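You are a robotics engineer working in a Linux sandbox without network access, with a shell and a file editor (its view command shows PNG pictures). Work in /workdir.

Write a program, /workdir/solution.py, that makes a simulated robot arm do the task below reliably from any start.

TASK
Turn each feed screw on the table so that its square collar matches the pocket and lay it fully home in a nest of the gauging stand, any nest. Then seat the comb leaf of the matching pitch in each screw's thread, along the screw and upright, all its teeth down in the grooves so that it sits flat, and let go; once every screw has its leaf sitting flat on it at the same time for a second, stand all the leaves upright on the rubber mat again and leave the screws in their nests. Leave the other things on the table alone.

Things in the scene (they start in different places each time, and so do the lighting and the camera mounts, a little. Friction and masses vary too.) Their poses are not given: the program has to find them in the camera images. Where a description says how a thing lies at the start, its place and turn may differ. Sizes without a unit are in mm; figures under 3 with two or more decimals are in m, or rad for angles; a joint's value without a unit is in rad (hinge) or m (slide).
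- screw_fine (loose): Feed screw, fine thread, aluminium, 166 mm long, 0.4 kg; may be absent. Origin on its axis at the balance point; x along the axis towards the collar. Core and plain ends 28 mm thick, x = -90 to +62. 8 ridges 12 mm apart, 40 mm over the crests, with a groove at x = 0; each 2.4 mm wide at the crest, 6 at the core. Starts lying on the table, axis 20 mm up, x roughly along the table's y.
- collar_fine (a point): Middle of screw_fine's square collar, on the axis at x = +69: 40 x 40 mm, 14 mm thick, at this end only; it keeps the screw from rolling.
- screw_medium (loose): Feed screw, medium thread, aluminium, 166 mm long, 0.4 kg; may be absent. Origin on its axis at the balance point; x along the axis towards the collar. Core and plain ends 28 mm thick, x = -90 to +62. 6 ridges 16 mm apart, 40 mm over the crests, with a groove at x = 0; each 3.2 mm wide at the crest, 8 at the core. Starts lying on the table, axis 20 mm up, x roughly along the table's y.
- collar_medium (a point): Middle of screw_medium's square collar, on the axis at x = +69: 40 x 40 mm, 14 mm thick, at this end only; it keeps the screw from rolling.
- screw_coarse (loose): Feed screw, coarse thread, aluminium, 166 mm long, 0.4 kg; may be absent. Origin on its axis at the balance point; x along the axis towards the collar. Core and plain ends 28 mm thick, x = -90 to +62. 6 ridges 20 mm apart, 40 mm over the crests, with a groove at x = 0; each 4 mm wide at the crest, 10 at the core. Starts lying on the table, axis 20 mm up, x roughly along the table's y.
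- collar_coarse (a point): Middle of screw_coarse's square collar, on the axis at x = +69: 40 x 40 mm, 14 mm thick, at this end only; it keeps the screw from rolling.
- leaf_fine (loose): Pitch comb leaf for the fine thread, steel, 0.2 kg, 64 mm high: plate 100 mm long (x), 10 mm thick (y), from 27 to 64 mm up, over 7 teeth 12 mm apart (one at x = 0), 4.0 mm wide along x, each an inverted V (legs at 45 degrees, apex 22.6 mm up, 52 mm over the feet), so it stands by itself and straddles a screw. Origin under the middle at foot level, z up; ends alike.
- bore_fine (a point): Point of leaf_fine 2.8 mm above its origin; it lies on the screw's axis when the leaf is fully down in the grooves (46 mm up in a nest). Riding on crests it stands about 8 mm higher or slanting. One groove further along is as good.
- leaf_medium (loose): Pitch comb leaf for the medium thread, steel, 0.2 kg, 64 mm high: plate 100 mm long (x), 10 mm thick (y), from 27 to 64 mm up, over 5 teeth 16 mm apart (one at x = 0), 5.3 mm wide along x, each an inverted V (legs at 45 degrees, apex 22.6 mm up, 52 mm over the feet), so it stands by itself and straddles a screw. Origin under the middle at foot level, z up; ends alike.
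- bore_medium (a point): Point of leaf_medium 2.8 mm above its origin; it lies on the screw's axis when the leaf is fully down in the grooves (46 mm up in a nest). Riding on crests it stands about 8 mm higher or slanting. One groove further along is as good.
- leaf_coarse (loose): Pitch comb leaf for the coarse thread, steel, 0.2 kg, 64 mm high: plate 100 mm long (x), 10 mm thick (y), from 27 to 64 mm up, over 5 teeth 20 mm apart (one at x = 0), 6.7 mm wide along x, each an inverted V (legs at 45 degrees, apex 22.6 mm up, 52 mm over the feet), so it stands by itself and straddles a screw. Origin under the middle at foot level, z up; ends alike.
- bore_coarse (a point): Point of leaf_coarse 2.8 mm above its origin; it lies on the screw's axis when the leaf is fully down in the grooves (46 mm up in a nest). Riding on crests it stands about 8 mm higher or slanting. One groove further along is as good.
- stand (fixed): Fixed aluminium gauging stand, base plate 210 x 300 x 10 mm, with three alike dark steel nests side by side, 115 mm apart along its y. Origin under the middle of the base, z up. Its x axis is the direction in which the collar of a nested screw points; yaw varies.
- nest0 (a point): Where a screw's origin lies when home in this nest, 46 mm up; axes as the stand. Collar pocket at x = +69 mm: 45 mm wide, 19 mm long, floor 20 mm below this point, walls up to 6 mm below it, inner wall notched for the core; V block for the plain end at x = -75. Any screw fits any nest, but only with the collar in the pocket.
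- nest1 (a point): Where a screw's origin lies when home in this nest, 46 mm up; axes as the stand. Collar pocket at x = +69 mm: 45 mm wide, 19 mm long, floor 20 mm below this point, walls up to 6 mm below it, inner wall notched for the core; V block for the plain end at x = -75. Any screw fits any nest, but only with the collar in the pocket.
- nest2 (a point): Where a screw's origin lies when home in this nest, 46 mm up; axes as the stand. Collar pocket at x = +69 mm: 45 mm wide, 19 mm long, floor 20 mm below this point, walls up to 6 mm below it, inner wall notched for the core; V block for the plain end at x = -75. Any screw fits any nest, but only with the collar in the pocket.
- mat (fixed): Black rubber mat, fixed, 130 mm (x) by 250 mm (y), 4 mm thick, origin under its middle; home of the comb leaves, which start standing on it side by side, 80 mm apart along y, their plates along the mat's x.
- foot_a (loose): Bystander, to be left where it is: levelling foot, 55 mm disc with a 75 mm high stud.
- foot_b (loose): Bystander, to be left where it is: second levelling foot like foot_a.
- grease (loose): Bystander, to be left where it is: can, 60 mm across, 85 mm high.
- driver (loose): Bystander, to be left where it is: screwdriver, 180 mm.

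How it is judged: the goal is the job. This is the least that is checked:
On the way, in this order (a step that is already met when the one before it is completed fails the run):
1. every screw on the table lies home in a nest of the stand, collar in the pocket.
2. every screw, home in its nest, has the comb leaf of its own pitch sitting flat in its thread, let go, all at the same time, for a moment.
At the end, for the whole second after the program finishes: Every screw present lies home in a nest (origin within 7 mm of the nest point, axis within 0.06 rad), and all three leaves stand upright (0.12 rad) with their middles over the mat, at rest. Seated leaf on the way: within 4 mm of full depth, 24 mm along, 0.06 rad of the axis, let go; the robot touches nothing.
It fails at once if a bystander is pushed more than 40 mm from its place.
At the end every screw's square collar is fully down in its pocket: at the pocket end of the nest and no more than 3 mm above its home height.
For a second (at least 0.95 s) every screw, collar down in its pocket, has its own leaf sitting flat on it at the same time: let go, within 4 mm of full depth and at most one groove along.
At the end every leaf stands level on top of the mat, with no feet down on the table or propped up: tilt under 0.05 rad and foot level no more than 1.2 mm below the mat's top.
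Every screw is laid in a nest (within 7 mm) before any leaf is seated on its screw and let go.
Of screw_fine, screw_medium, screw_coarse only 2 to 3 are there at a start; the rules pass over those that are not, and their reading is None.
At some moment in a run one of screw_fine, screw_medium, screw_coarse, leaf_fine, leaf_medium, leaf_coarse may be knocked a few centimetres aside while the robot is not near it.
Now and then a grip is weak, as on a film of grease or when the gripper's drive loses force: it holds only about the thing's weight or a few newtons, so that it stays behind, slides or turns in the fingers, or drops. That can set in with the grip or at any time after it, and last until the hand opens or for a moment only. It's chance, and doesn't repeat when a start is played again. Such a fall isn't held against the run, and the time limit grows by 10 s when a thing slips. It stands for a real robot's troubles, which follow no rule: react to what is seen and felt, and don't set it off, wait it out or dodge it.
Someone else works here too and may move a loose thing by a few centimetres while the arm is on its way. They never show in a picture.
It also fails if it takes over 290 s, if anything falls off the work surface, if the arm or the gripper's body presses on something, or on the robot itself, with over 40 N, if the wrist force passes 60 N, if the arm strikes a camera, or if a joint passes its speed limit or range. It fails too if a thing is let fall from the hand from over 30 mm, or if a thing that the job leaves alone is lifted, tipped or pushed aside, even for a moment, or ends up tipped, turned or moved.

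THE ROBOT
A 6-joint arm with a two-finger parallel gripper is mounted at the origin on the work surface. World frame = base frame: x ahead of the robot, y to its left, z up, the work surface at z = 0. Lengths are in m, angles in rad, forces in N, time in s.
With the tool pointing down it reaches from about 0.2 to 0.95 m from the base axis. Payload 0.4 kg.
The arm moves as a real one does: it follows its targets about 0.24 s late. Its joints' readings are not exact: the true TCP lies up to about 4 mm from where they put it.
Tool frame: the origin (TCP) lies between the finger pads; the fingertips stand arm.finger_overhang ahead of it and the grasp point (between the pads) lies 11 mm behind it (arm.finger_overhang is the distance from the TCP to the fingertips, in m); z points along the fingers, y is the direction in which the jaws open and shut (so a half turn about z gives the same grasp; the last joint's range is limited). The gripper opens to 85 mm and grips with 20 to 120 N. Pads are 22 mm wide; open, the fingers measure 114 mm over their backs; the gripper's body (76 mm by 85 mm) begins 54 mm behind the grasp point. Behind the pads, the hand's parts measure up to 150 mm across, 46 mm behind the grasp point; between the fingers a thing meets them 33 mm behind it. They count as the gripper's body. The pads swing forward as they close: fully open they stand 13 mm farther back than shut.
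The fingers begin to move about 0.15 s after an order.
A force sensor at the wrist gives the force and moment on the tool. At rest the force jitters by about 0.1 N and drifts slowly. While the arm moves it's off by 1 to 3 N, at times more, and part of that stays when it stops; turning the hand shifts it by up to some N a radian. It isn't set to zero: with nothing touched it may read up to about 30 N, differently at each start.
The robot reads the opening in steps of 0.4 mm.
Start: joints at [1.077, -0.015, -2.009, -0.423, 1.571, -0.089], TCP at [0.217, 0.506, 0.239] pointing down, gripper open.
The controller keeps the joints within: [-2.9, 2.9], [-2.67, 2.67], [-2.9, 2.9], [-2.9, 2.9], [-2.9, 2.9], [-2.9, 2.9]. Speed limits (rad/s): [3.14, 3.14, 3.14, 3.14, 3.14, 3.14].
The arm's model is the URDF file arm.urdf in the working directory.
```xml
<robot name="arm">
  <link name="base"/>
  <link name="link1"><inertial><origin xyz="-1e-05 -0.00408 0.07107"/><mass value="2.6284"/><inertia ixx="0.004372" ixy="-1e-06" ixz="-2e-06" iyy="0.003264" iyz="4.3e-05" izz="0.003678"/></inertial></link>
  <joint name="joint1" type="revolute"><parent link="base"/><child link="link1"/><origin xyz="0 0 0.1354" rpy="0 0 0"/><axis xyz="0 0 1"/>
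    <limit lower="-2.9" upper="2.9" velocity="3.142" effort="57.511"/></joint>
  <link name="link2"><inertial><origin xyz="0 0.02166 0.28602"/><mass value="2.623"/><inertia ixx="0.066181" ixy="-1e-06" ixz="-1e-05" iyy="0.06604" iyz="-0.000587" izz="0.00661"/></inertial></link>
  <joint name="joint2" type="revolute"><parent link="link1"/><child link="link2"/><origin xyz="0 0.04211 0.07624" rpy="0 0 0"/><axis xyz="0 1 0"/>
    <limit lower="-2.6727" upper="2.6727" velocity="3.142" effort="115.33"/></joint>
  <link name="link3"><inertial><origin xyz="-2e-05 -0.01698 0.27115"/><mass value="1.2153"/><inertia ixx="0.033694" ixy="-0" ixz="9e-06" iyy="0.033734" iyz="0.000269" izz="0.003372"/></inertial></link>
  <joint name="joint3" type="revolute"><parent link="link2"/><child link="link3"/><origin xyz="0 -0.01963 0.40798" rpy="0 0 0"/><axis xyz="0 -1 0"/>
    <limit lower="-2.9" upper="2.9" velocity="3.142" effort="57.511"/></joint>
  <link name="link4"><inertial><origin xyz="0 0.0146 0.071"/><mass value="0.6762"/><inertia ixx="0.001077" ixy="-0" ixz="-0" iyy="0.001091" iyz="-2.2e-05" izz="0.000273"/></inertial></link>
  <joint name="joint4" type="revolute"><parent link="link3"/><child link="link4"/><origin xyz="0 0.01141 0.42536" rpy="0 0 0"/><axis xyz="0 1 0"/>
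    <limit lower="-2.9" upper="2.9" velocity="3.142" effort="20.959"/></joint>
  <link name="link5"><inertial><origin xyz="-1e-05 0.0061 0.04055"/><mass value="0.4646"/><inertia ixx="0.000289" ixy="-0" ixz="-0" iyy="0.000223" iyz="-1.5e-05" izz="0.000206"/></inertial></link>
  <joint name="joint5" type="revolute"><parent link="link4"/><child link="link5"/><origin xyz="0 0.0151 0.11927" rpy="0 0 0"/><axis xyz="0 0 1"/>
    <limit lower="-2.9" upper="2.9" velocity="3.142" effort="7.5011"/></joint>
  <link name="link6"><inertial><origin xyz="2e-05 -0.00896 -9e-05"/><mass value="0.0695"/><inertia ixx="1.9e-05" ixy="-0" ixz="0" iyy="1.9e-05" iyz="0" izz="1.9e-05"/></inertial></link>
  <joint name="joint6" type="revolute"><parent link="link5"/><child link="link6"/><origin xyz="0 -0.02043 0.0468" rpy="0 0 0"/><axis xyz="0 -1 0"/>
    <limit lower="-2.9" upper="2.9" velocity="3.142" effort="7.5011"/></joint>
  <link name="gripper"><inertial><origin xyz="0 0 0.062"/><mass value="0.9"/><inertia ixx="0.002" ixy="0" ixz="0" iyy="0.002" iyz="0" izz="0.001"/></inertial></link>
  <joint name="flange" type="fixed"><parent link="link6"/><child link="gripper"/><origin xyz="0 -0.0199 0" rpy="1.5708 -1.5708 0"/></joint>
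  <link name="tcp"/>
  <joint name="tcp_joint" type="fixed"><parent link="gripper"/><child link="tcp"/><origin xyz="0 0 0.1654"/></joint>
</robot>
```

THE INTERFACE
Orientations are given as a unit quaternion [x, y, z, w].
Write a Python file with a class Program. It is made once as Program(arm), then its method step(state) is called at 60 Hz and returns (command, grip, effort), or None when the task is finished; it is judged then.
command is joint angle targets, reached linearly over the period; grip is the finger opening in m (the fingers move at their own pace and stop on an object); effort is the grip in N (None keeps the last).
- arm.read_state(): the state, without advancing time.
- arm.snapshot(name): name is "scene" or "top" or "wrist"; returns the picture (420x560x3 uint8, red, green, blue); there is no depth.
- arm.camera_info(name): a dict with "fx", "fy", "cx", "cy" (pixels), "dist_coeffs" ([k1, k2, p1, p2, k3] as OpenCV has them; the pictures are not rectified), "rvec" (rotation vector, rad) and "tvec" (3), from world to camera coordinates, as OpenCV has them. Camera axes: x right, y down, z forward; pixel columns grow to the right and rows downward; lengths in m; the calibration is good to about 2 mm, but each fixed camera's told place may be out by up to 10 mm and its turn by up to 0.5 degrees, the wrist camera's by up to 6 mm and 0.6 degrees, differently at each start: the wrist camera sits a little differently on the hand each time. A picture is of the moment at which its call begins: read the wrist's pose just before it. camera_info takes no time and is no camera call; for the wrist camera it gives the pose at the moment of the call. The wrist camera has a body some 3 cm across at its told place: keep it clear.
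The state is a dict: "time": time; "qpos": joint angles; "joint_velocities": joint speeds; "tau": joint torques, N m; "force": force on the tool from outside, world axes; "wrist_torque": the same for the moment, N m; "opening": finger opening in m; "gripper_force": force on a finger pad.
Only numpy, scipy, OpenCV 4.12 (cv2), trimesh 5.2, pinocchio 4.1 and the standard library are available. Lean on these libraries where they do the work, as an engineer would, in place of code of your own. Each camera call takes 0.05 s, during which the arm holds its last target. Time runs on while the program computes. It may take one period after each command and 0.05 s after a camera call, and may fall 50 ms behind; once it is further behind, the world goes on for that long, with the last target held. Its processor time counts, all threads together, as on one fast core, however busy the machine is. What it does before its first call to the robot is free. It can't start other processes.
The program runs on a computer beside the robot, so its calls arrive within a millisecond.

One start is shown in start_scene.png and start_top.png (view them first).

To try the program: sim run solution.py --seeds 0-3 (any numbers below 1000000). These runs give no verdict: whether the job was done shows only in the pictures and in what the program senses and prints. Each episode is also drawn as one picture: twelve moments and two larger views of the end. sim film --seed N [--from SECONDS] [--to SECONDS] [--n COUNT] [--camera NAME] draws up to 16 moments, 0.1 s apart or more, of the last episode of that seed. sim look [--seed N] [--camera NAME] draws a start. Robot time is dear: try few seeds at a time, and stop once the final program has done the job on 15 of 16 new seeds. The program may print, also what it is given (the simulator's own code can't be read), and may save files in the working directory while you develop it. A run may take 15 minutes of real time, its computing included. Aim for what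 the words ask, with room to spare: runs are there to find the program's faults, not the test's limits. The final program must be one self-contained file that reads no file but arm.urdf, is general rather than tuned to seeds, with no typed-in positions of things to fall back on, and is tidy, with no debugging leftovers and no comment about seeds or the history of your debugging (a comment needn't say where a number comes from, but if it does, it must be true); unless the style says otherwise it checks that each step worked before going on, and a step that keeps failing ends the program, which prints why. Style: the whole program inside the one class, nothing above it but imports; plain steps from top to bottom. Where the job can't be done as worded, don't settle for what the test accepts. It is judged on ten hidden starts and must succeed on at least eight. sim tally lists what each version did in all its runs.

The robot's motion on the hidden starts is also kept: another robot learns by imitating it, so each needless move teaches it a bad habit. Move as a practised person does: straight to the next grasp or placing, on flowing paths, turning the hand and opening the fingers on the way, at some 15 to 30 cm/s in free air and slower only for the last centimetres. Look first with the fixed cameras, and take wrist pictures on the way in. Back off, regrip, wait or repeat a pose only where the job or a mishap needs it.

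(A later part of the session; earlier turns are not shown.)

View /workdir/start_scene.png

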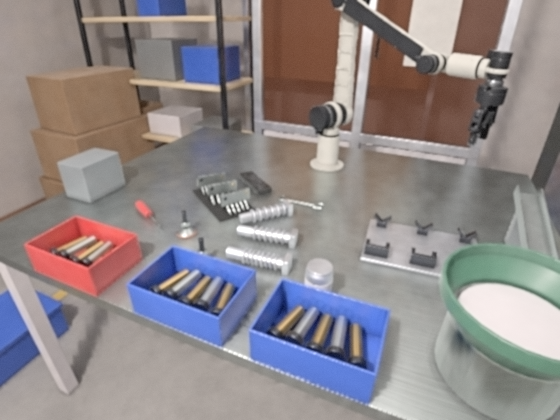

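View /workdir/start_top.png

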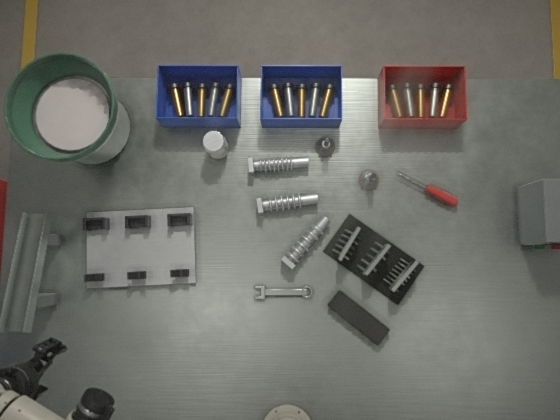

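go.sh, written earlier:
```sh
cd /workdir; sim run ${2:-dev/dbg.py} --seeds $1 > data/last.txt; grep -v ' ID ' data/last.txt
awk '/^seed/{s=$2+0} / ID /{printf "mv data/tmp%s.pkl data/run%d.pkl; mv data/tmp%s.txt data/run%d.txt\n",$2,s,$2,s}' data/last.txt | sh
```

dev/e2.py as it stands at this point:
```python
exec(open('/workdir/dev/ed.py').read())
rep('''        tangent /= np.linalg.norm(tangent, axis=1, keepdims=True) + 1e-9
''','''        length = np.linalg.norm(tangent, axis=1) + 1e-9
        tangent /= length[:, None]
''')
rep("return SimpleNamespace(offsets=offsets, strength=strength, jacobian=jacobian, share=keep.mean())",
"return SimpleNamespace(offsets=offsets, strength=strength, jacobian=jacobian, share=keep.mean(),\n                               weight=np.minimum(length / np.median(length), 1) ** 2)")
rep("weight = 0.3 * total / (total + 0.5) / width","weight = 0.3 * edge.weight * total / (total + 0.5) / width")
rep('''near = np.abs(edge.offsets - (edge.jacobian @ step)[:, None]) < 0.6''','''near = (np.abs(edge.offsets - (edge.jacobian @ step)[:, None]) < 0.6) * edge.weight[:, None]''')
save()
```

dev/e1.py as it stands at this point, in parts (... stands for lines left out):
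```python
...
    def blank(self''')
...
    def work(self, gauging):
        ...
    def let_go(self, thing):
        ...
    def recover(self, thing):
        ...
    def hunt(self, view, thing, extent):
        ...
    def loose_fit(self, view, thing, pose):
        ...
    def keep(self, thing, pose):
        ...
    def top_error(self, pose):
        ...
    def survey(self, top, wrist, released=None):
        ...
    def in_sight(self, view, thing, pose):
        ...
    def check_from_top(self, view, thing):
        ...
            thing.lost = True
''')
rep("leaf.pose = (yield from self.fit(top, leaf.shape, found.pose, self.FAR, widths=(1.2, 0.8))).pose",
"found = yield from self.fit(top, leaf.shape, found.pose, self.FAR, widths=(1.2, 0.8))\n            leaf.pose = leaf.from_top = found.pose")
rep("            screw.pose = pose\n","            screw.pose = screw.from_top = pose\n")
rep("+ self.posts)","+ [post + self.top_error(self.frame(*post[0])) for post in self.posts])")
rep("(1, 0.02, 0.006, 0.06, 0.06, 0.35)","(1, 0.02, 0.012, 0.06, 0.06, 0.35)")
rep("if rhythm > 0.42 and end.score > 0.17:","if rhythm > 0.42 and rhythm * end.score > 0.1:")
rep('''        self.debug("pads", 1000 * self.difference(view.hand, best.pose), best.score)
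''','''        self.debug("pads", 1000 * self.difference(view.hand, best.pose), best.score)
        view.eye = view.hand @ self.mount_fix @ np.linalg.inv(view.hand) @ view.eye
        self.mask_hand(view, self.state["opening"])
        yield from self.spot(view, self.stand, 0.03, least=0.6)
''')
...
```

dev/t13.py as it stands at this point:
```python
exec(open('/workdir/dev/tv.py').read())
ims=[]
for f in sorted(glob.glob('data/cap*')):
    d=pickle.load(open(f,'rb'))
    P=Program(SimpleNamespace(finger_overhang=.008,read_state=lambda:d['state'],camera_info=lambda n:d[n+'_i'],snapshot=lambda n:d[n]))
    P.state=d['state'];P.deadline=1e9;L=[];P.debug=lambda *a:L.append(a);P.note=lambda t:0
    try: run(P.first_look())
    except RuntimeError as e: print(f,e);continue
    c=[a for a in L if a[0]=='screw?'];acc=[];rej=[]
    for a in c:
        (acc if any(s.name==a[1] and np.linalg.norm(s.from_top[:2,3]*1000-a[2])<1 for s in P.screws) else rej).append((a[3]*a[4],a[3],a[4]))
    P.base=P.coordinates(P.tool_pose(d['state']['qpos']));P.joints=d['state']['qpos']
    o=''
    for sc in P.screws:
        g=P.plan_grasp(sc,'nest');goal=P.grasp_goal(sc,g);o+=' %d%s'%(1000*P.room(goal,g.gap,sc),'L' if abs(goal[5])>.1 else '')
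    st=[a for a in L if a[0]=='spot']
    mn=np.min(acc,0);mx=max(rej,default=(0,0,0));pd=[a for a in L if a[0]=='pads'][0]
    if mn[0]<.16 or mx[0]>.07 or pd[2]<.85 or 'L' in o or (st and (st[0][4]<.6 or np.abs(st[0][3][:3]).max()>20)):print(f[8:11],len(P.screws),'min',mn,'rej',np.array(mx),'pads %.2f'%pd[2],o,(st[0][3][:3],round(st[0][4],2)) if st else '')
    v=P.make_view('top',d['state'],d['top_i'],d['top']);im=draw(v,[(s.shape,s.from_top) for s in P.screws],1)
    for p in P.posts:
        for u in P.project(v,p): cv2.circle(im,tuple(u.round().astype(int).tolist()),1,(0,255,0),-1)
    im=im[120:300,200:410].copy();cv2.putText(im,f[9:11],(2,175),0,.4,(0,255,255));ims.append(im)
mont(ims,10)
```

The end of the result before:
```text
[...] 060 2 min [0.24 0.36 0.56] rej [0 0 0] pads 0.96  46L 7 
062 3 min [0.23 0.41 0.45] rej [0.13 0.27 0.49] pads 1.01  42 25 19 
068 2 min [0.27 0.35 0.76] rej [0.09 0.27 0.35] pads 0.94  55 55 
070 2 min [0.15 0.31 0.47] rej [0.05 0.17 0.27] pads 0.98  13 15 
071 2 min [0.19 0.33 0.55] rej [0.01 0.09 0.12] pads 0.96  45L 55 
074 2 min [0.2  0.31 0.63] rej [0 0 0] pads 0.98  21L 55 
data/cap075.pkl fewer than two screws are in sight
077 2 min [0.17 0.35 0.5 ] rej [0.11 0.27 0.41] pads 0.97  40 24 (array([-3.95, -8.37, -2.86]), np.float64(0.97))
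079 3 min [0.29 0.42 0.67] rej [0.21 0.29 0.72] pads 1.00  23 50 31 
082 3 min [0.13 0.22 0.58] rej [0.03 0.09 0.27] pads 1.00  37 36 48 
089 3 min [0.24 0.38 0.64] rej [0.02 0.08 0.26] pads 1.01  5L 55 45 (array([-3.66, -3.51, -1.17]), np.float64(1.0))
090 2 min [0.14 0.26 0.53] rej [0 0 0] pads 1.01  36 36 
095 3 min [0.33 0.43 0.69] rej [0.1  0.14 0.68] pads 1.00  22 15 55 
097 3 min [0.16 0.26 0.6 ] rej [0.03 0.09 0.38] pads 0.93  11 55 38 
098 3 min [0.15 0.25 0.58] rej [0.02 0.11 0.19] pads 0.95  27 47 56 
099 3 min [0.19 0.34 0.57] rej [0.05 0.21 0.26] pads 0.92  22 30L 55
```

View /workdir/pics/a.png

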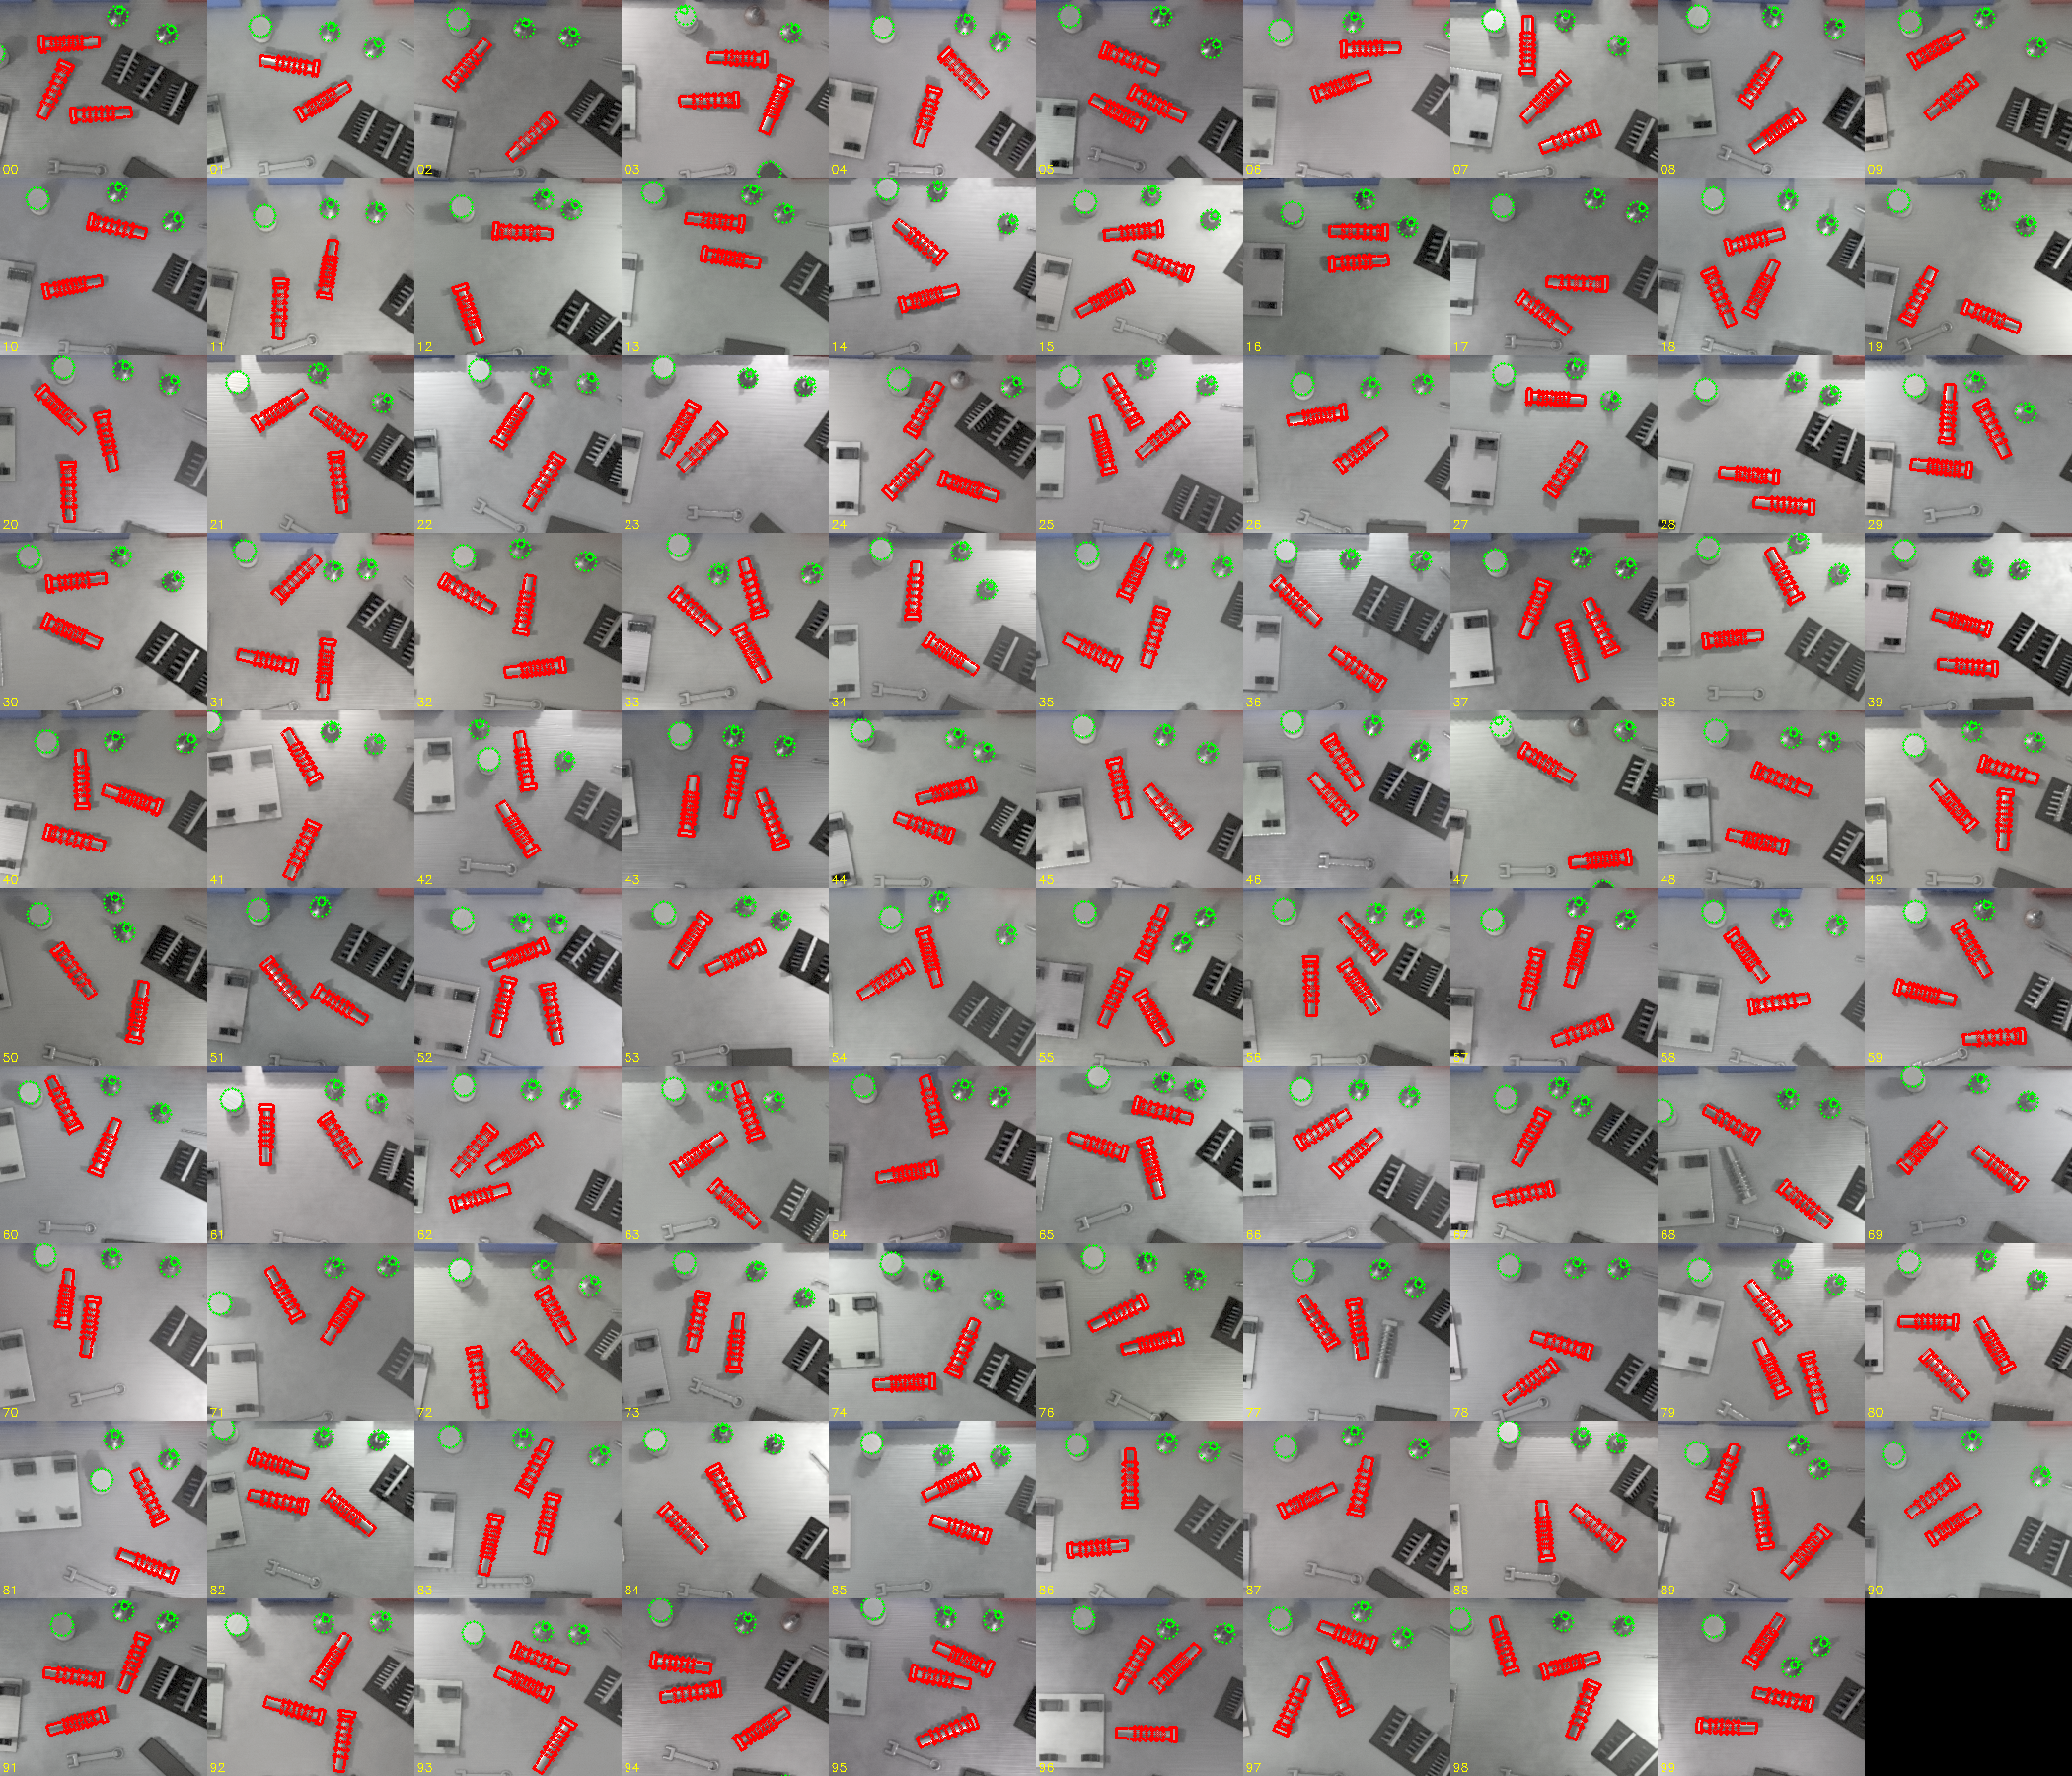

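```bash
cd /workdir; cat > dev/e8.py <<'E'
exec(open('/workdir/dev/ed.py').read())
rep('''        discs = yield from self.search(view, rim, around, (0.28, 0.4), [0.0], 0.003, 3)

''','''        discs = yield from self.search(view, rim, around, (0.28, 0.4), [0.0], 0.003, 12)

        def roundness(disc):
            strength = self.profiles(view, rim, disc.pose, np.arange(-1, 1.1, 0.5), ())[0]
            return np.sqrt(strength.max(1)).sum()

''')
rep("for disc in sorted(discs, key=mottle))","for disc in sorted(sorted(discs, key=roundness)[-3:], key=mottle))")
rep('self.debug("screw?", screw.name, pose[:2, 3] * 1000, end.score, rhythm)','self.debug("screw?", screw.name, pose[:2, 3] * 1000, end.score, rhythm, self.in_sight(view, screw, pose), [self.rhythm(view, o.shape, pose) for o in screws if o is not screw])')
rep("if rhythm > 0.42 and rhythm * end.score > 0.1:","if rhythm > 0.25 and end.score > 0.17 and self.in_sight(view, screw, pose) > 0.8:")
save()
E
python3 dev/e8.py; python3 - <<'E'
s=open('/workdir/dev/t13.py').read()
a=s.index("    if mn[0]<.16");b=s.index("    v=P.make_view")
s=s[:a]+'''    for a in c:
        ok=any(s.name==a[1] and np.linalg.norm(s.from_top[:2,3]*1000-a[2])<1 for s in P.screws);dist=min(np.linalg.norm(s.from_top[:2,3]*1000-a[2]) for s in P.screws)
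        if (ok and a[3]*a[4]<.15) or (not ok and a[3]>.13 and a[4]>.2): print(f[8:11],'ACC' if ok else 'rej',a[1],a[2].round(),np.array([a[3],a[4],a[5],*a[6]]),round(dist))
'''+s[b:]
s=s.replace("    v=P.make_view","    if int(f[9:11]) not in (3,24,47,59,94,68,75,77,56,62,42,70,51,90,81): continue\n    v=P.make_view").replace("P.screws],1)","P.screws],2)").replace("in P.project(v,p)","in 2*P.project(v,p)").replace("[120:300,200:410]","[230:640,380:820]").replace("mont(ims,10)","mont(ims,4)")
open('/workdir/dev/t13.py','w').write(s)
E
python3 dev/t13.py
```

View /workdir/pics/a.png

```text
001 rej screw_coarse [723.  81.] [0.16 0.39 0.95 0.02 0.18] 111
007 rej screw_coarse [747. -17.] [0.15 0.22 1.   0.05 0.13] 83
007 rej screw_coarse [819. 205.] [0.14 0.38 0.59 0.08 0.26] 210
009 ACC screw_coarse [759.  80.] [0.17 0.33 1.   0.03 0.16] 0
014 ACC screw_medium [620. -20.] [0.22 0.65 1.   0.04 0.07] 0
014 ACC screw_coarse [763. -25.] [0.18 0.27 1.   0.1  0.12] 0
015 rej screw_coarse [663. -64.] [0.18 0.27 1.   0.07 0.09] 42
016 rej screw_coarse [ 618. -175.] [0.17 0.48 1.   0.03 0.09] 104
022 rej screw_coarse [754. -70.] [0.19 0.25 1.   0.07 0.1 ] 132
027 ACC screw_fine [694. -39.] [0.21 0.61 1.   0.04 0.12] 0
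028 rej screw_coarse [ 773. -130.] [0.13 0.31 1.   0.08 0.14] 304
031 rej screw_coarse [775. -79.] [0.23 0.22 0.98 0.03 0.1 ] 80
033 rej screw_coarse [ 680. -117.] [0.17 0.5  1.   0.02 0.06] 39
039 ACC screw_fine [570. -54.] [0.23 0.56 1.   0.07 0.1 ] 0
041 rej screw_coarse [738. -66.] [0.14 0.21 1.   0.09 0.08] 84
043 rej screw_coarse [ 534. -170.] [0.13 0.5  1.   0.05 0.04] 31
045 rej screw_coarse [612.  29.] [0.15 0.23 1.   0.06 0.44] 21
047 rej screw_coarse [651.   2.] [0.13 0.24 1.   0.06 0.21] 25
050 rej screw_medium [698.  82.] [0.13 0.32 1.   0.05 0.22] 137
052 rej screw_coarse [ 228. -166.] [0.14 0.23 1.   0.03 0.05] 258
055 ACC screw_fine [433. -89.] [0.25 0.56 1.   0.13 0.1 ] 0
056 ACC screw_fine [ 542. -100.] [0.24 0.45 1.   0.1  0.09] 0
058 rej screw_coarse [761.  98.] [0.22 0.35 0.95 0.05 0.28] 138
062 rej screw_coarse [567.  44.] [0.27 0.49 1.   0.07 0.11] 13
063 rej screw_medium [818. 280.] [0.13 0.3  0.86 0.08 0.21] 388
068 ACC screw_fine [538.  27.] [0.27 0.35 1.   0.14 0.07] 0
070 ACC screw_fine [645.  57.] [0.31 0.47 1.   0.08 0.11] 0
070 rej screw_coarse [585. -12.] [0.17 0.27 1.   0.03 0.08] 5
073 rej screw_coarse [387. -45.] [0.21 0.29 1.   0.11 0.11] 138
075 ACC screw_fine [465. -17.] [0.2  0.49 1.   0.05 0.09] 0
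075 rej screw_medium [ 646. -112.] [0.16 0.42 1.   0.03 0.15] 84
075 rej screw_coarse [ 632. -124.] [0.24 0.28 1.   0.07 0.08] 93
077 ACC screw_fine [ 539. -134.] [0.27 0.41 1.   0.09 0.11] 0
077 rej screw_coarse [ 527. -128.] [0.19 0.39 1.   0.02 0.08] 13
077 rej screw_coarse [567. -43.] [0.19 0.22 1.   0.03 0.11] 35
079 rej screw_medium [ 703. -299.] [0.13 0.2  1.   0.09 0.14] 247
079 rej screw_coarse [ 444. -188.] [0.29 0.72 1.   0.05 0.06] 3
082 ACC screw_fine [ 541. -151.] [0.22 0.58 1.   0.09 0.06] 0
085 rej screw_medium [ 854. -109.] [0.14 0.26 0.86 0.02 0.14] 200
090 ACC screw_fine [539. -28.] [0.26 0.53 1.   0.08 0.08] 0
095 rej screw_fine [ 638. -185.] [0.14 0.68 1.   0.02 0.06] 24
099 rej screw_coarse [474. -51.] [0.21 0.26 1.   0.06 0.13] 96
```

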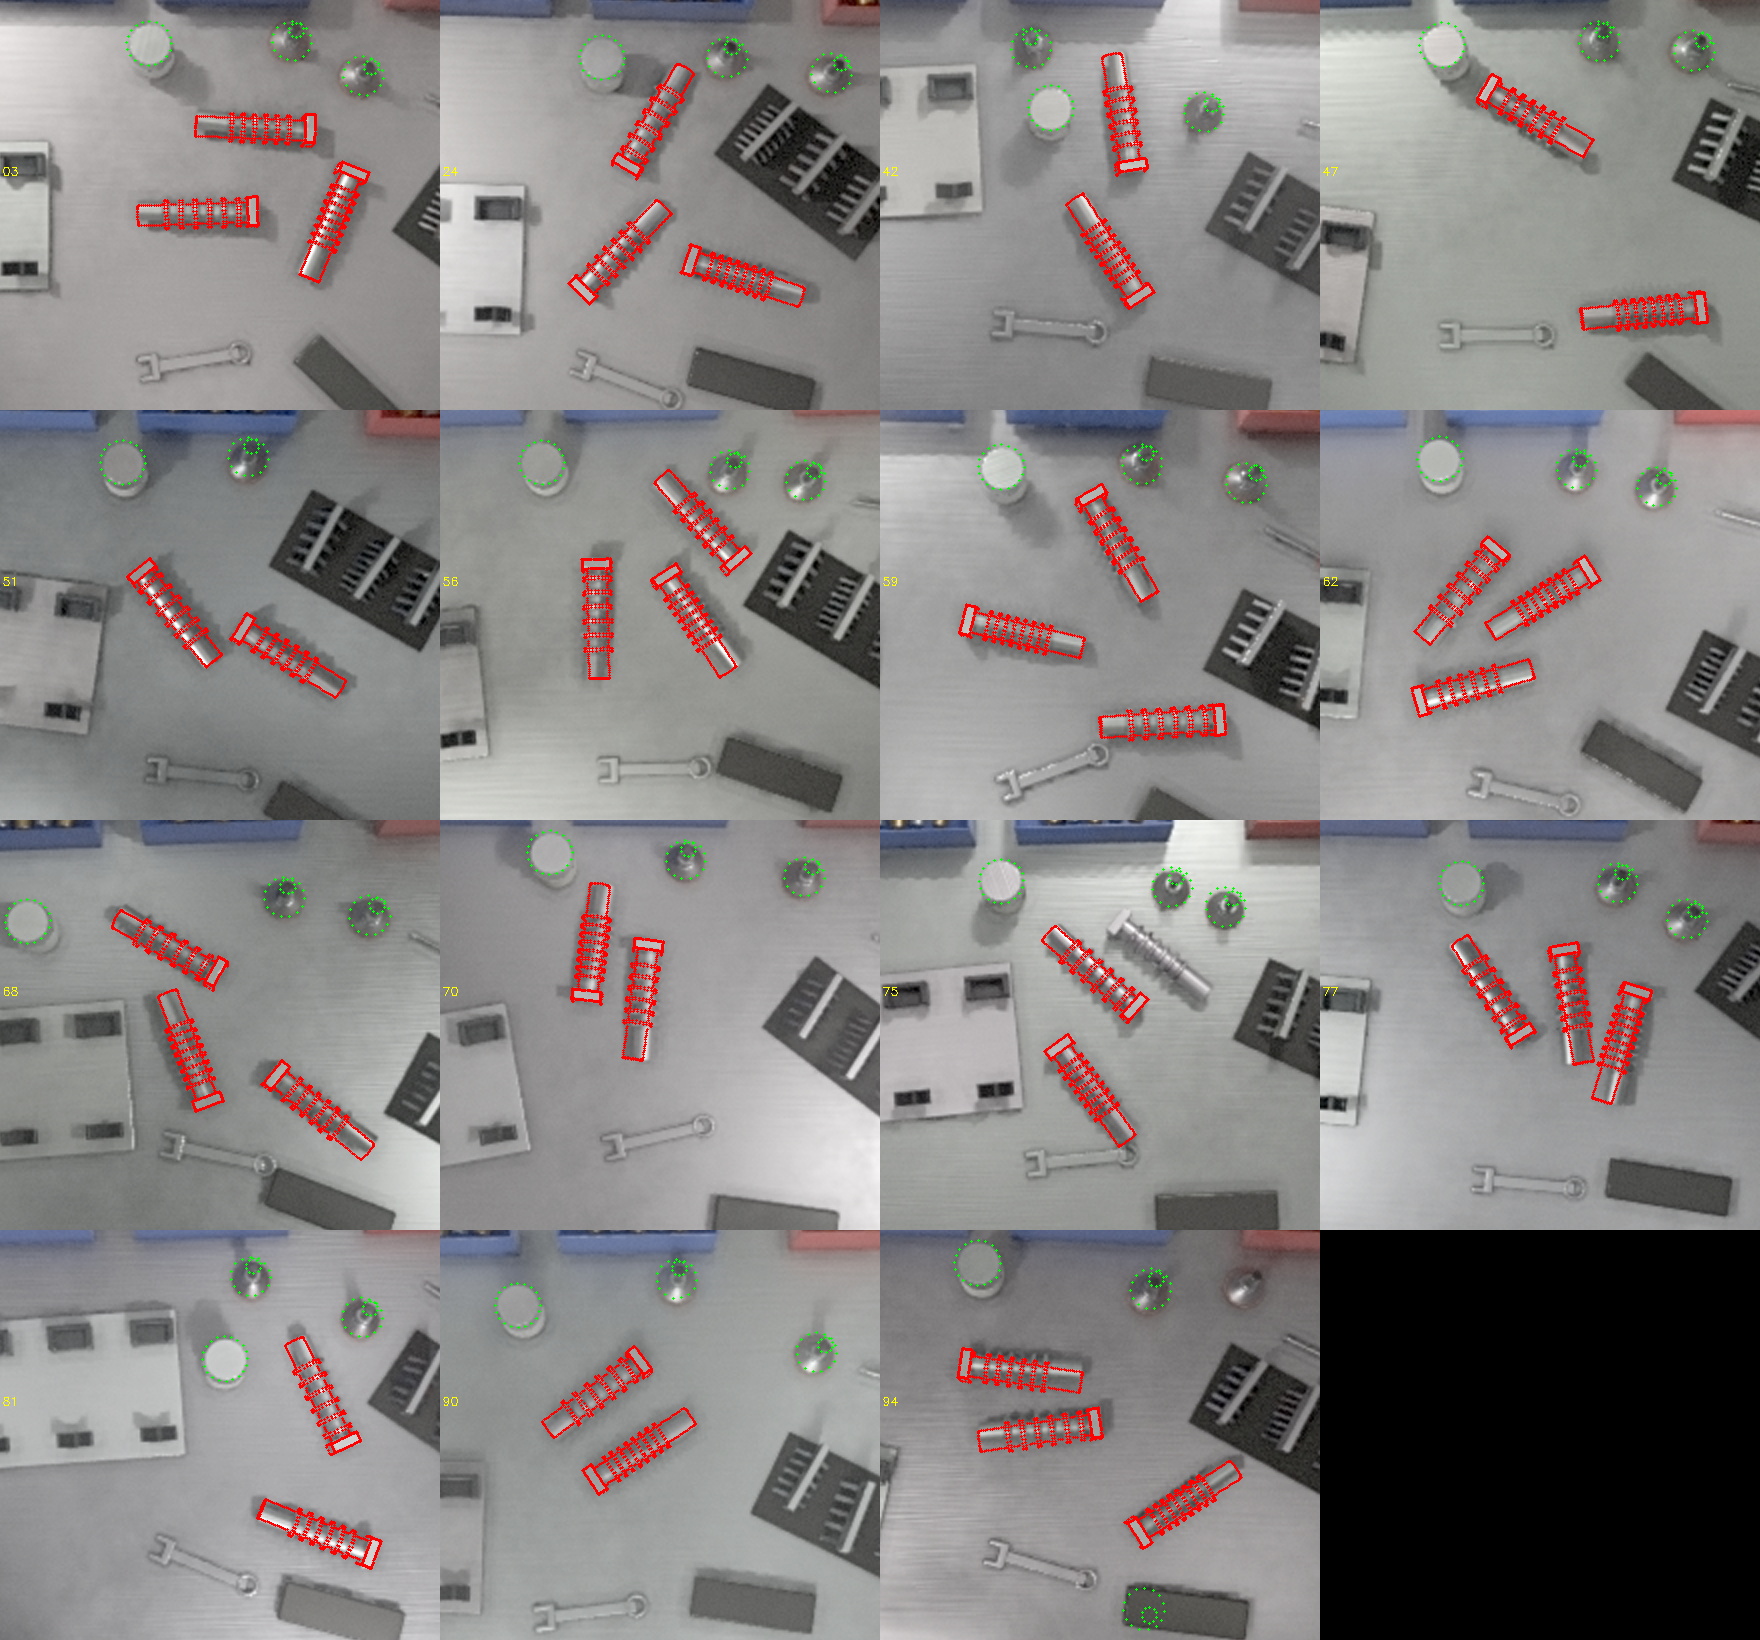

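```bash
cd /workdir && wc -l solution.py && cat solution.py | sed -n 1,420p
```

```bash
cd /workdir && cat solution.py | sed -n 420,760p
```

```bash
cd /workdir && cat solution.py | sed -n 760,1200p; cat dev/t13.py dev/dbg.py dev/go.sh dev/ed.py dev/tv.py
```

```text
1305 solution.py
import itertools
import time
from types import SimpleNamespace

import cv2
import numpy as np
import pinocchio as pin
from scipy import fft


class Program:
    """Lay the feed screws in the nests, gauge each with its comb leaf, and put the leaves back.

    The job is a generator that yields once per control period, so the arm keeps moving while
    pictures are worked on. Things are found by fitting edge models: roughly in the top camera,
    then finely in the wrist camera, which sees the held thing and its place in the same picture.
    Poses are 4 x 4 matrices in metres, in the frame that the arm's joint readings give.
    """

    KINDS = {"fine": (12, 8, 7), "medium": (16, 6, 5), "coarse": (20, 6, 5)}  # pitch, ridges, teeth
    NESTS = (-115, 0, 115)  # mm along the stand's y
    SLOTS = (-0.08, 0.0, 0.08)  # along the mat's y
    PERIOD = 1 / 60
    SPEED, LIFT_SPEED, TURN_SPEED = 0.28, 0.2, 1.8
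    TRIES = 7
    DOWN = np.diag([1.0, -1.0, -1.0, 1.0])
    # Uncertainty of a pose along and about its own axes.
    FAR = (0.01, 0.01, 0.002, 0.003, 0.003, 0.1)
    LEVEL = (0.004, 0.004, 0.003, 0.01, 0.01, 0.05)
    FLAT = (0.004, 0.004, 0.001, 0.01, 0.008, 0.05)
    RESTING = (0.004, 0.004, 0.0004, 0.005, 0.005, 0.05)
    NESTED = (0.001, 0.001, 0.0004, 0.005, 0.003, 0.005)
    SEATED = (0.002, 0.0005, 0.0004, 0.02, 0.004, 0.008)
    GRIPPED = (0.003, 0.0007, 0.0005, 0.005, 0.005, 0.006)
    TILTED = (0.005, 0.005, 0.005, 0.05, 0.05, 0.05)
    LOOSE = (0.01, 0.01, 0.01, 0.2, 0.2, 0.1)

    def __init__(self, arm):
        cv2.setNumThreads(1)
        self.arm = arm
        self.model = pin.buildModelFromUrdf("arm.urdf")
        self.data = self.model.createData()
        self.tcp = self.model.getFrameId("tcp")
        self.stand = self.thing("stand", self.stand_shape())
        self.mat = self.thing("mat", self.mat_shape())
        self.screws = [self.thing("screw_" + kind, self.screw_shape(pitch, ridges), screw=True, nest=None)
                       for kind, (pitch, ridges, _) in self.KINDS.items()]
        self.leaves = [self.thing("leaf_" + kind, self.leaf_shape(pitch, teeth), screw=False, slot=None, teeth=teeth)
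                       for kind, (pitch, _, teeth) in self.KINDS.items()]
        for screw, leaf in zip(self.screws, self.leaves):
            screw.mate, leaf.mate = leaf, screw
        self.posts = []
        self.mount_fix = np.eye(4)
        self.held = None
        self.strokes = []
        self.clock = 0.0
        self.grip, self.effort = 0.085, 40
        self.steps = self.job()

    def step(self, state):
        self.deadline = time.process_time() + (0.008 if self.strokes else 0.03)
        self.state = state
        self.hand = self.tool_pose(state["qpos"])
        try:
            next(self.steps)
        except StopIteration:
            return None
        except RuntimeError as reason:
            print("Stopped:", reason)
            return None
        self.clock += self.PERIOD
        self.joints = self.solve(self.hand_pose(self.aim()), self.joints)
        return self.joints, self.grip, self.effort

    def thing(self, name, shape, **facts):
        """pose: where it was last seen; spread: how well its support fixes that pose; near: seen there
        by the wrist camera; from_top: where the top camera put it; lost: missed there since."""
        return SimpleNamespace(name=name, shape=shape, pose=None, spread=self.LEVEL, near=False, from_top=None,
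                               lost=False, failures=0, **facts)

    def note(self, text):
        print(f"{self.state['time']:.1f} s: {text}")

    # ------------------------------------------------------------------ the job

    def job(self):
        self.joints = np.array(self.state["qpos"], float)
        self.base = self.coordinates(self.hand)
        yield from self.first_look()

        # Nest the screws, seat the leaves, and leave them sitting for a second with the hand clear.
        while True:
            yield from self.work(gauging=True)
            yield from self.pause(self.time_left() + 0.9)
            yield from self.survey(self.picture("top"), self.picture("wrist"))
            if self.next_chore(gauging=True) is None:
                break
        self.note("every screw has its leaf sitting flat on it")

        # Stand the leaves on the mat again.
        yield from self.work(gauging=False)
        yield from self.pause(self.time_left() + 0.2)
        self.note("done: the screws are in their nests and the leaves stand on the mat")

    def work(self, gauging):
        while chore := self.next_chore(gauging):
            thing, place = chore
            if thing.failures >= self.TRIES:
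                raise RuntimeError(f"{thing.name} could not be brought to its place in {self.TRIES} tries")
            if thing.lost:
                yield from self.recover(thing)
            elif (yield from self.pick(thing, place)):
                yield from self.put(thing, place)

    def mishap(self, thing, text):
        thing.failures += 1
        self.note(f"{thing.name} {text}")
        return False

    def next_chore(self, gauging):
        """The thing to move next and where to: "nest", "screw", "mat", or "table" to set it straight."""
        def distance(thing, pose):
            return np.linalg.norm(thing.pose[:2, 3] - pose[:2, 3])

        for thing in self.leaves + self.screws:
            if thing.lost:
                return thing, None
        astray = [screw for screw in self.screws if not self.is_at(screw, "nest")]
        fallen = [leaf for leaf in self.leaves if self.is_fallen(leaf)]
        if fallen:
            blocking = [leaf for leaf in self.leaves if not self.is_fallen(leaf) and self.is_in_the_way(leaf, fallen[0])]
            return (blocking[0], "mat") if blocking else (fallen[0], "table")
        for screw, leaf in itertools.product(astray, self.leaves):
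            if distance(leaf, screw.pose) < 0.06 and not self.is_at(leaf, "mat"):
                return leaf, "mat"
        if astray:
            screw = min(astray, key=lambda screw: distance(screw, self.hand))
            return screw, "table" if abs(screw.pose[2, 1]) > 0.3 else "nest"
        if gauging:
            # The far nest first, so that no leaf is carried over a seated one.
            screws = [screw for screw in self.screws if not self.is_at(screw.mate, "screw")]
            return (max(screws, key=lambda screw: distance(screw, self.mat.pose)).mate, "screw") if screws else None
        leaves = [leaf for leaf in self.leaves if not self.is_at(leaf, "mat")]
        return (min(leaves, key=lambda leaf: distance(leaf, self.mat.pose)), "mat") if leaves else None

    @staticmethod
    def is_fallen(thing):
        return not thing.screw and thing.pose[2, 2] < 0.6

    def is_in_the_way(self, leaf, fallen):
        """Whether a leaf on the stand is so close behind a fallen one that the leaning hand would meet it."""
        behind = self.apply(fallen.pose, np.array([0, 0, 0.07]))
        return np.linalg.norm(leaf.pose[:2, 3] - behind[:2]) < 0.05 and not self.is_at(leaf, "mat")

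    def target(self, thing, place):
        if place == "nest":
            return self.stand.pose @ self.frame(0, thing.nest / 1000, 0.046)
        if place == "mat":
            return self.mat.pose @ self.frame(0, thing.slot, 0.004)
        if place == "screw":
            axis = thing.mate.pose
            return self.frame(*axis[:3, 3], self.heading(axis)) @ self.frame(z=-0.0028)
        return thing.rest

    def is_at(self, thing, place):
        if thing.lost or place == "table" or (place == "nest" and thing.nest is None):
            return False
        target = self.target(thing, place)
        pose = thing.pose if thing.screw else self.facing(thing.pose, target)
        off = np.abs(self.difference(target, pose))
        if place == "nest":
            collar_up = self.apply(np.linalg.inv(target) @ pose, np.array([0.069, 0, 0]))[2]
            return collar_up < 0.005 and (off < (0.005, 0.005, 0.005, 0.15, 0.06, 0.06)).all()
        if place == "screw":
            return (off < (thing.shape.pitch / 1000 + 0.003, 0.004, 0.0035, 0.06, 0.05, 0.05)).all()
        feet = self.apply(np.linalg.inv(self.mat.pose) @ pose, thing.shape.place[thing.shape.place[:, 2] < 0.005])
        return (np.abs(feet[:, :2]) < (0.062, 0.122)).all() and (off < (1, 0.02, 0.012, 0.06, 0.06, 0.35)).all()

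    # ------------------------------------------------------------------ picking and placing

    def pick(self, thing, place):
        """Come down on the thing, looking at it on the way in, and grip it."""
        grasp = thing.grasp = self.plan_grasp(thing, place)
        goal = self.grasp_goal(thing, grasp)
        self.grip = grasp.gap
        arrival = self.travel(goal + self.back(goal, grasp.depth + 0.016))
        for close in (False, True):
            if close:
                yield from self.come_within(0.008, 0.03)
            else:
                yield from self.pause(arrival - self.clock - 0.3)
            view = self.picture("wrist")
            if not self.mat.near and not thing.screw:
                yield from self.spot(view, self.mat, 0.03)
            if not (yield from self.spot(view, thing, 0.02 if close and thing.near else 0.06)):
                if not close:
                    continue
                self.halt()
                thing.lost = True
                return self.mishap(thing, "is not where it was")
            seen = self.grasp_goal(thing, grasp)
            if self.is_at(thing, place):
                self.halt()
                return False
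            if self.wrist_angle(seen) > 2.8 or (close and np.linalg.norm(seen[:3] - goal[:3]) > 0.012):
                self.halt()
                return self.mishap(thing, "has been moved")
            self.move(seen - goal, self.LIFT_SPEED, 0.3)
            goal = seen
        yield from self.come_within(grasp.play, 0.03)
        awkward = thing.spread is self.TILTED or self.is_fallen(thing)
        if not (yield from self.lower(goal, 0.03 if awkward else 0.07, 7.0)):
            thing.lost = True
            self.withdraw(thing)
            return self.mishap(thing, "is hemmed in: the hand met something")

        self.grip, self.effort = 0.0, grasp.effort
        yield from self.fingers_stop()
        if not -0.007 < self.state["opening"] - grasp.width < 0.003:
            thing.lost = True
            yield from self.let_go(thing)
            return self.mishap(thing, "is not square between the fingers")
        self.held, thing.in_hand = thing, np.linalg.inv(self.hand_pose(goal)) @ self.levelled(thing.pose)
        thing.in_hand[::2, 3] = (np.linalg.inv(self.hand) @ thing.pose)[::2, 3]
        return True

    def plan_grasp(self, thing, place):
        """Choose the grasp and the place: little turning of the wrist, and room for the hand."""
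        options = []
        for grasp in self.grasps(thing):
            goal = self.grasp_goal(thing, grasp)
            cramped = max(0.008 - self.room(goal, grasp.gap, thing), 0)
            thing.in_hand = np.linalg.inv(self.hand_pose(goal)) @ self.levelled(thing.pose)
            for rank, spot in enumerate(self.spots(thing, place)):
                self.assign(thing, place, spot)
                end = self.hand_for(thing, place)
                if place == "table":
                    cramped_there = max(0.012 - self.room(end, grasp.gap, thing, loaded=True), 0)
                    cost = 2000 * cramped_there + 2 * abs(end[4]) + 5 * np.linalg.norm(end[:2] - goal[:2])
                else:
                    cost = 2 * rank + self.wrist_angle(end)
                cost += abs(goal[3] - self.goal()[3]) + abs(end[3] - goal[3]) + 3 * np.hypot(*goal[4:]) + 1000 * cramped
                if max(self.wrist_angle(goal), self.wrist_angle(end)) < 2.72:
                    options.append((cost, grasp, spot))
        if not options:
            raise RuntimeError(f"the wrist cannot turn far enough for {thing.name}")
        _, grasp, spot = min(options, key=lambda option: option[0])
        self.assign(thing, place, spot)
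        self.debug("plan", thing.name, place, _, 1000 * self.grasp_goal(thing, grasp), 1000 * self.room(self.grasp_goal(thing, grasp), grasp.gap, thing))
        return grasp

    def grasps(self, thing):
        """Ways to hold the thing. hold: the hand in its frame; width: its thickness between the fingers;
        gap: the opening to come with; depth: how far the fingers pass it; play: sideways error allowed."""
        def ways(holds, **facts):
            return [SimpleNamespace(hold=hold @ self.frame(yaw=flip) @ self.DOWN, **facts)
                    for hold in holds for flip in (0, np.pi)]

        if thing.screw:
            # The ridges are round, so the hand may lean away from something tall beside the screw.
            holds = [self.frame(roll=lean) @ self.frame(z=0.008 * abs(lean) - 0.003) for lean in (0, 0.25, -0.25)]
            return ways(holds, width=0.04, gap=0.056, depth=0.024, play=0.003, effort=60)
        if not self.is_fallen(thing):
            return ways([self.frame(z=0.042)], width=0.01, gap=0.032, depth=0.023, play=0.003, effort=30)
        # A fallen leaf is pinched lengthwise by the teeth that point up, so that the hand can roll it upright.
        side, pitch = np.sign(thing.pose[2, 1]), thing.shape.pitch / 1000
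        width = (thing.teeth - 2 / 3) * pitch
        gap = min(width + 0.014, 0.085)
        if width > 0.08:
            width -= 2 * pitch
            gap = width + 0.004
        holds = [self.frame(0, side * 0.018, 0.012, roll=-side * slant) @ self.frame(z=0.006 + self.fingertip(gap) - 0.012, yaw=np.pi / 2)
                 for slant in (1.1, 1.25, 1.4, 1.5)]
        return ways(holds, width=width, gap=gap, depth=0.014, play=0.001, effort=60)

    def grasp_goal(self, thing, grasp):
        pose = self.levelled(thing.pose)
        if thing.screw:
            pose = self.frame(*pose[:3, 3], self.heading(pose), -np.arcsin(pose[2, 0]))
        return self.coordinates(pose @ grasp.hold)

    def spots(self, thing, place):
        """The places of this kind that are open to the thing, the best first."""
        if place == "nest":
            taken = [screw.nest for screw in self.screws if screw is not thing and self.is_at(screw, "nest")]
            nests = sorted(self.NESTS, key=lambda y: np.linalg.norm(
                self.apply(self.stand.pose, np.array([0, y / 1000, 0])) - self.mat.pose[:3, 3]))
            nests = nests[len(self.screws) - 1::-1] + nests[len(self.screws):]
            return [nest for nest in nests if nest not in taken]
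        if place == "table":
            # Around where the screws lay at first, the table is known to be bare.
            side = np.sign(thing.pose[2, 1])
            lie = self.frame(z=0.02) if thing.screw else (
                self.frame(y=-side * 0.0226, roll=side * 0.3) @ self.frame(y=side * 0.0226))
            yaws = np.arange(0, 2 * np.pi, np.pi / 4)
            return [self.frame(x, y, self.floor(self.frame(x, y)), yaw) @ lie for x, y in self.bare for yaw in yaws]
        return [None]

    @staticmethod
    def assign(thing, place, spot):
        if place == "nest":
            thing.nest = spot
        elif place == "table":
            thing.rest = spot

    def put(self, thing, place):
        """Carry the held thing to its place, correct its aim on the way in, lower it and let go."""
        gate, snug = 0.021 if thing.screw else 0.016, place in ("nest", "screw")
        goal = self.hand_for(thing, place)
        arrival = self.travel(goal + self.up(gate))
        looked = self.clock
        while self.clock < arrival - 0.3 and not self.dropped():
            if self.state["gripper_force"] < 0.93 * self.effort and self.clock > looked + 0.5:
                # The grip gave for a moment: the load may now hang lower.
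                yield from self.pause(0.15)
                goal, looked = (yield from self.take_aim(thing, place, goal, ())), self.clock
            yield
        guides = {"nest": [self.stand], "screw": [self.stand, thing.mate], "mat": [self.mat], "table": []}[place]
        goal = yield from self.take_aim(thing, place, goal, guides, 0.025)
        for nudge in (0.0, 0.0015, -0.0015):
            yield from self.come_within(0.004, 0.025)
            if snug:
                goal = yield from self.take_aim(thing, place, goal, guides[-1:], nudge=nudge)
            yield from self.come_within(0.0008 if snug else 0.003, 0.012)
            down = yield from self.lower(goal, 0.035, 4.0, feel=0.004)
            if down or not snug or nudge < 0:
                break
            self.note(f"{thing.name} does not go down: lifting it to aim again")
            self.move(goal + self.up(gate) - self.goal(), 0.1, 0.3)
            yield from self.pause(self.time_left())
        if self.dropped():
            self.halt()
            self.held, thing.lost = None, True
            return self.mishap(thing, "slipped out of the fingers")

        target = self.target(thing, place)
        self.debug("down", thing.name, 1000 * self.difference(target, self.facing(thing.pose, target)))
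        if place == "table" and not thing.screw:
            target = self.frame(*target[:2, 3], self.floor(target), self.heading(target))
        thing.spread = {"nest": self.NESTED, "screw": self.SEATED, "mat": self.RESTING, "table": self.LEVEL}[place]
        if down or not snug:
            thing.pose = target
        else:
            thing.spread = self.TILTED
        top = yield from self.let_go(thing)
        yield from self.survey(top, None, thing)
        yield from self.pause(self.time_left() - 0.3)
        if place != "table":
            thing.lost = not (yield from self.spot(self.picture("wrist"), thing, 0.015))
        if self.is_at(thing, place):
            thing.failures = 0
        else:
            self.mishap(thing, "has been set straight" if place == "table" else "did not end up in its place")

    def take_aim(self, thing, place, goal, guides, extent=0.0, nudge=0.0):
        """See the held thing and what fixes its place in one wrist picture, and steer for where they meet."""
        if self.dropped():
            return goal
        view = self.picture("wrist")
        yield from self.check_grip(view, thing)
        covers = [(thing.shape, view.hand @ thing.in_hand)]
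        for guide in guides:
            yield from self.spot(view, guide, 0.0 if guide.near else extent, covers)
        better = self.hand_for(thing, place)
        better[:3] += nudge * self.stand.pose[:3, 0]
        self.move(better - goal, 0.1, 0.25)
        return better

    def hand_for(self, thing, place):
        """Hand coordinates that bring the held thing to its place."""
        target = self.target(thing, place)
        options = [self.coordinates(self.turned(target, flip) @ np.linalg.inv(thing.in_hand))
                   for flip in ((0,) if thing.screw or place == "table" else (0, np.pi))]
        goal = min(options, key=self.wrist_angle)
        if thing.screw or place != "table":
            goal[4:] = np.clip(goal[4:], -0.45, 0.45)
            goal[:3] += (target - self.hand_pose(goal) @ thing.in_hand)[:3, 3]
        return goal

    def check_grip(self, view, thing):
        """Measure how the held thing sits in the fingers; a weak grip may have let it slide or turn."""
        expected = view.hand @ thing.in_hand
        found = yield from self.fit(view, thing.shape, expected, self.GRIPPED)
        self.debug("grip", thing.name, 1000 * self.difference(expected, found.pose), found.score, found.share)
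        sunk = yield from self.fit(view, thing.shape, self.frame(z=-0.008) @ expected, self.TILTED)
        if found.score < 0.45 or sunk.score > 1.2 * found.score:
            fits = []
            for sag, turn in itertools.product((0.004, 0.014, 0.024), (0, 0.15, -0.15, 0.35, -0.35)):
                start = view.hand @ self.frame(z=sag, pitch=turn) @ thing.in_hand
                fits.append((yield from self.fit(view, thing.shape, start, (0.008, 0.001, 0.008, 0.01, 0.2, 0.01))))
            moved = max(fits, key=lambda found: found.score)
            self.debug("slid?", 1000 * self.difference(expected, moved.pose), moved.score, sunk.score)
            if moved.score > max(1.2 * found.score, 0.4):
                self.note(f"{thing.name} has shifted in the fingers")
                found = moved
        if found.score > 0.3:
            thing.in_hand = np.linalg.inv(view.hand) @ found.pose

    def dropped(self):
        """Whether the fingers have closed on nothing; until then the held thing's pose follows the hand."""
        if self.held is None:
            return False
        if self.state["opening"] < self.held.grasp.width * 0.6:
            return True
        self.held.pose = self.hand @ self.held.in_hand
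        return False

    def let_go(self, thing):
        """Open the fingers and start to withdraw. Returns a top picture taken while they open."""
        self.held, self.grip = None, thing.grasp.gap
        yield
        top = self.picture("top")
        for _ in range(60):
            yield
            if self.state["opening"] > thing.grasp.width:
                break
        self.withdraw(thing)
        return top

    def withdraw(self, thing):
```

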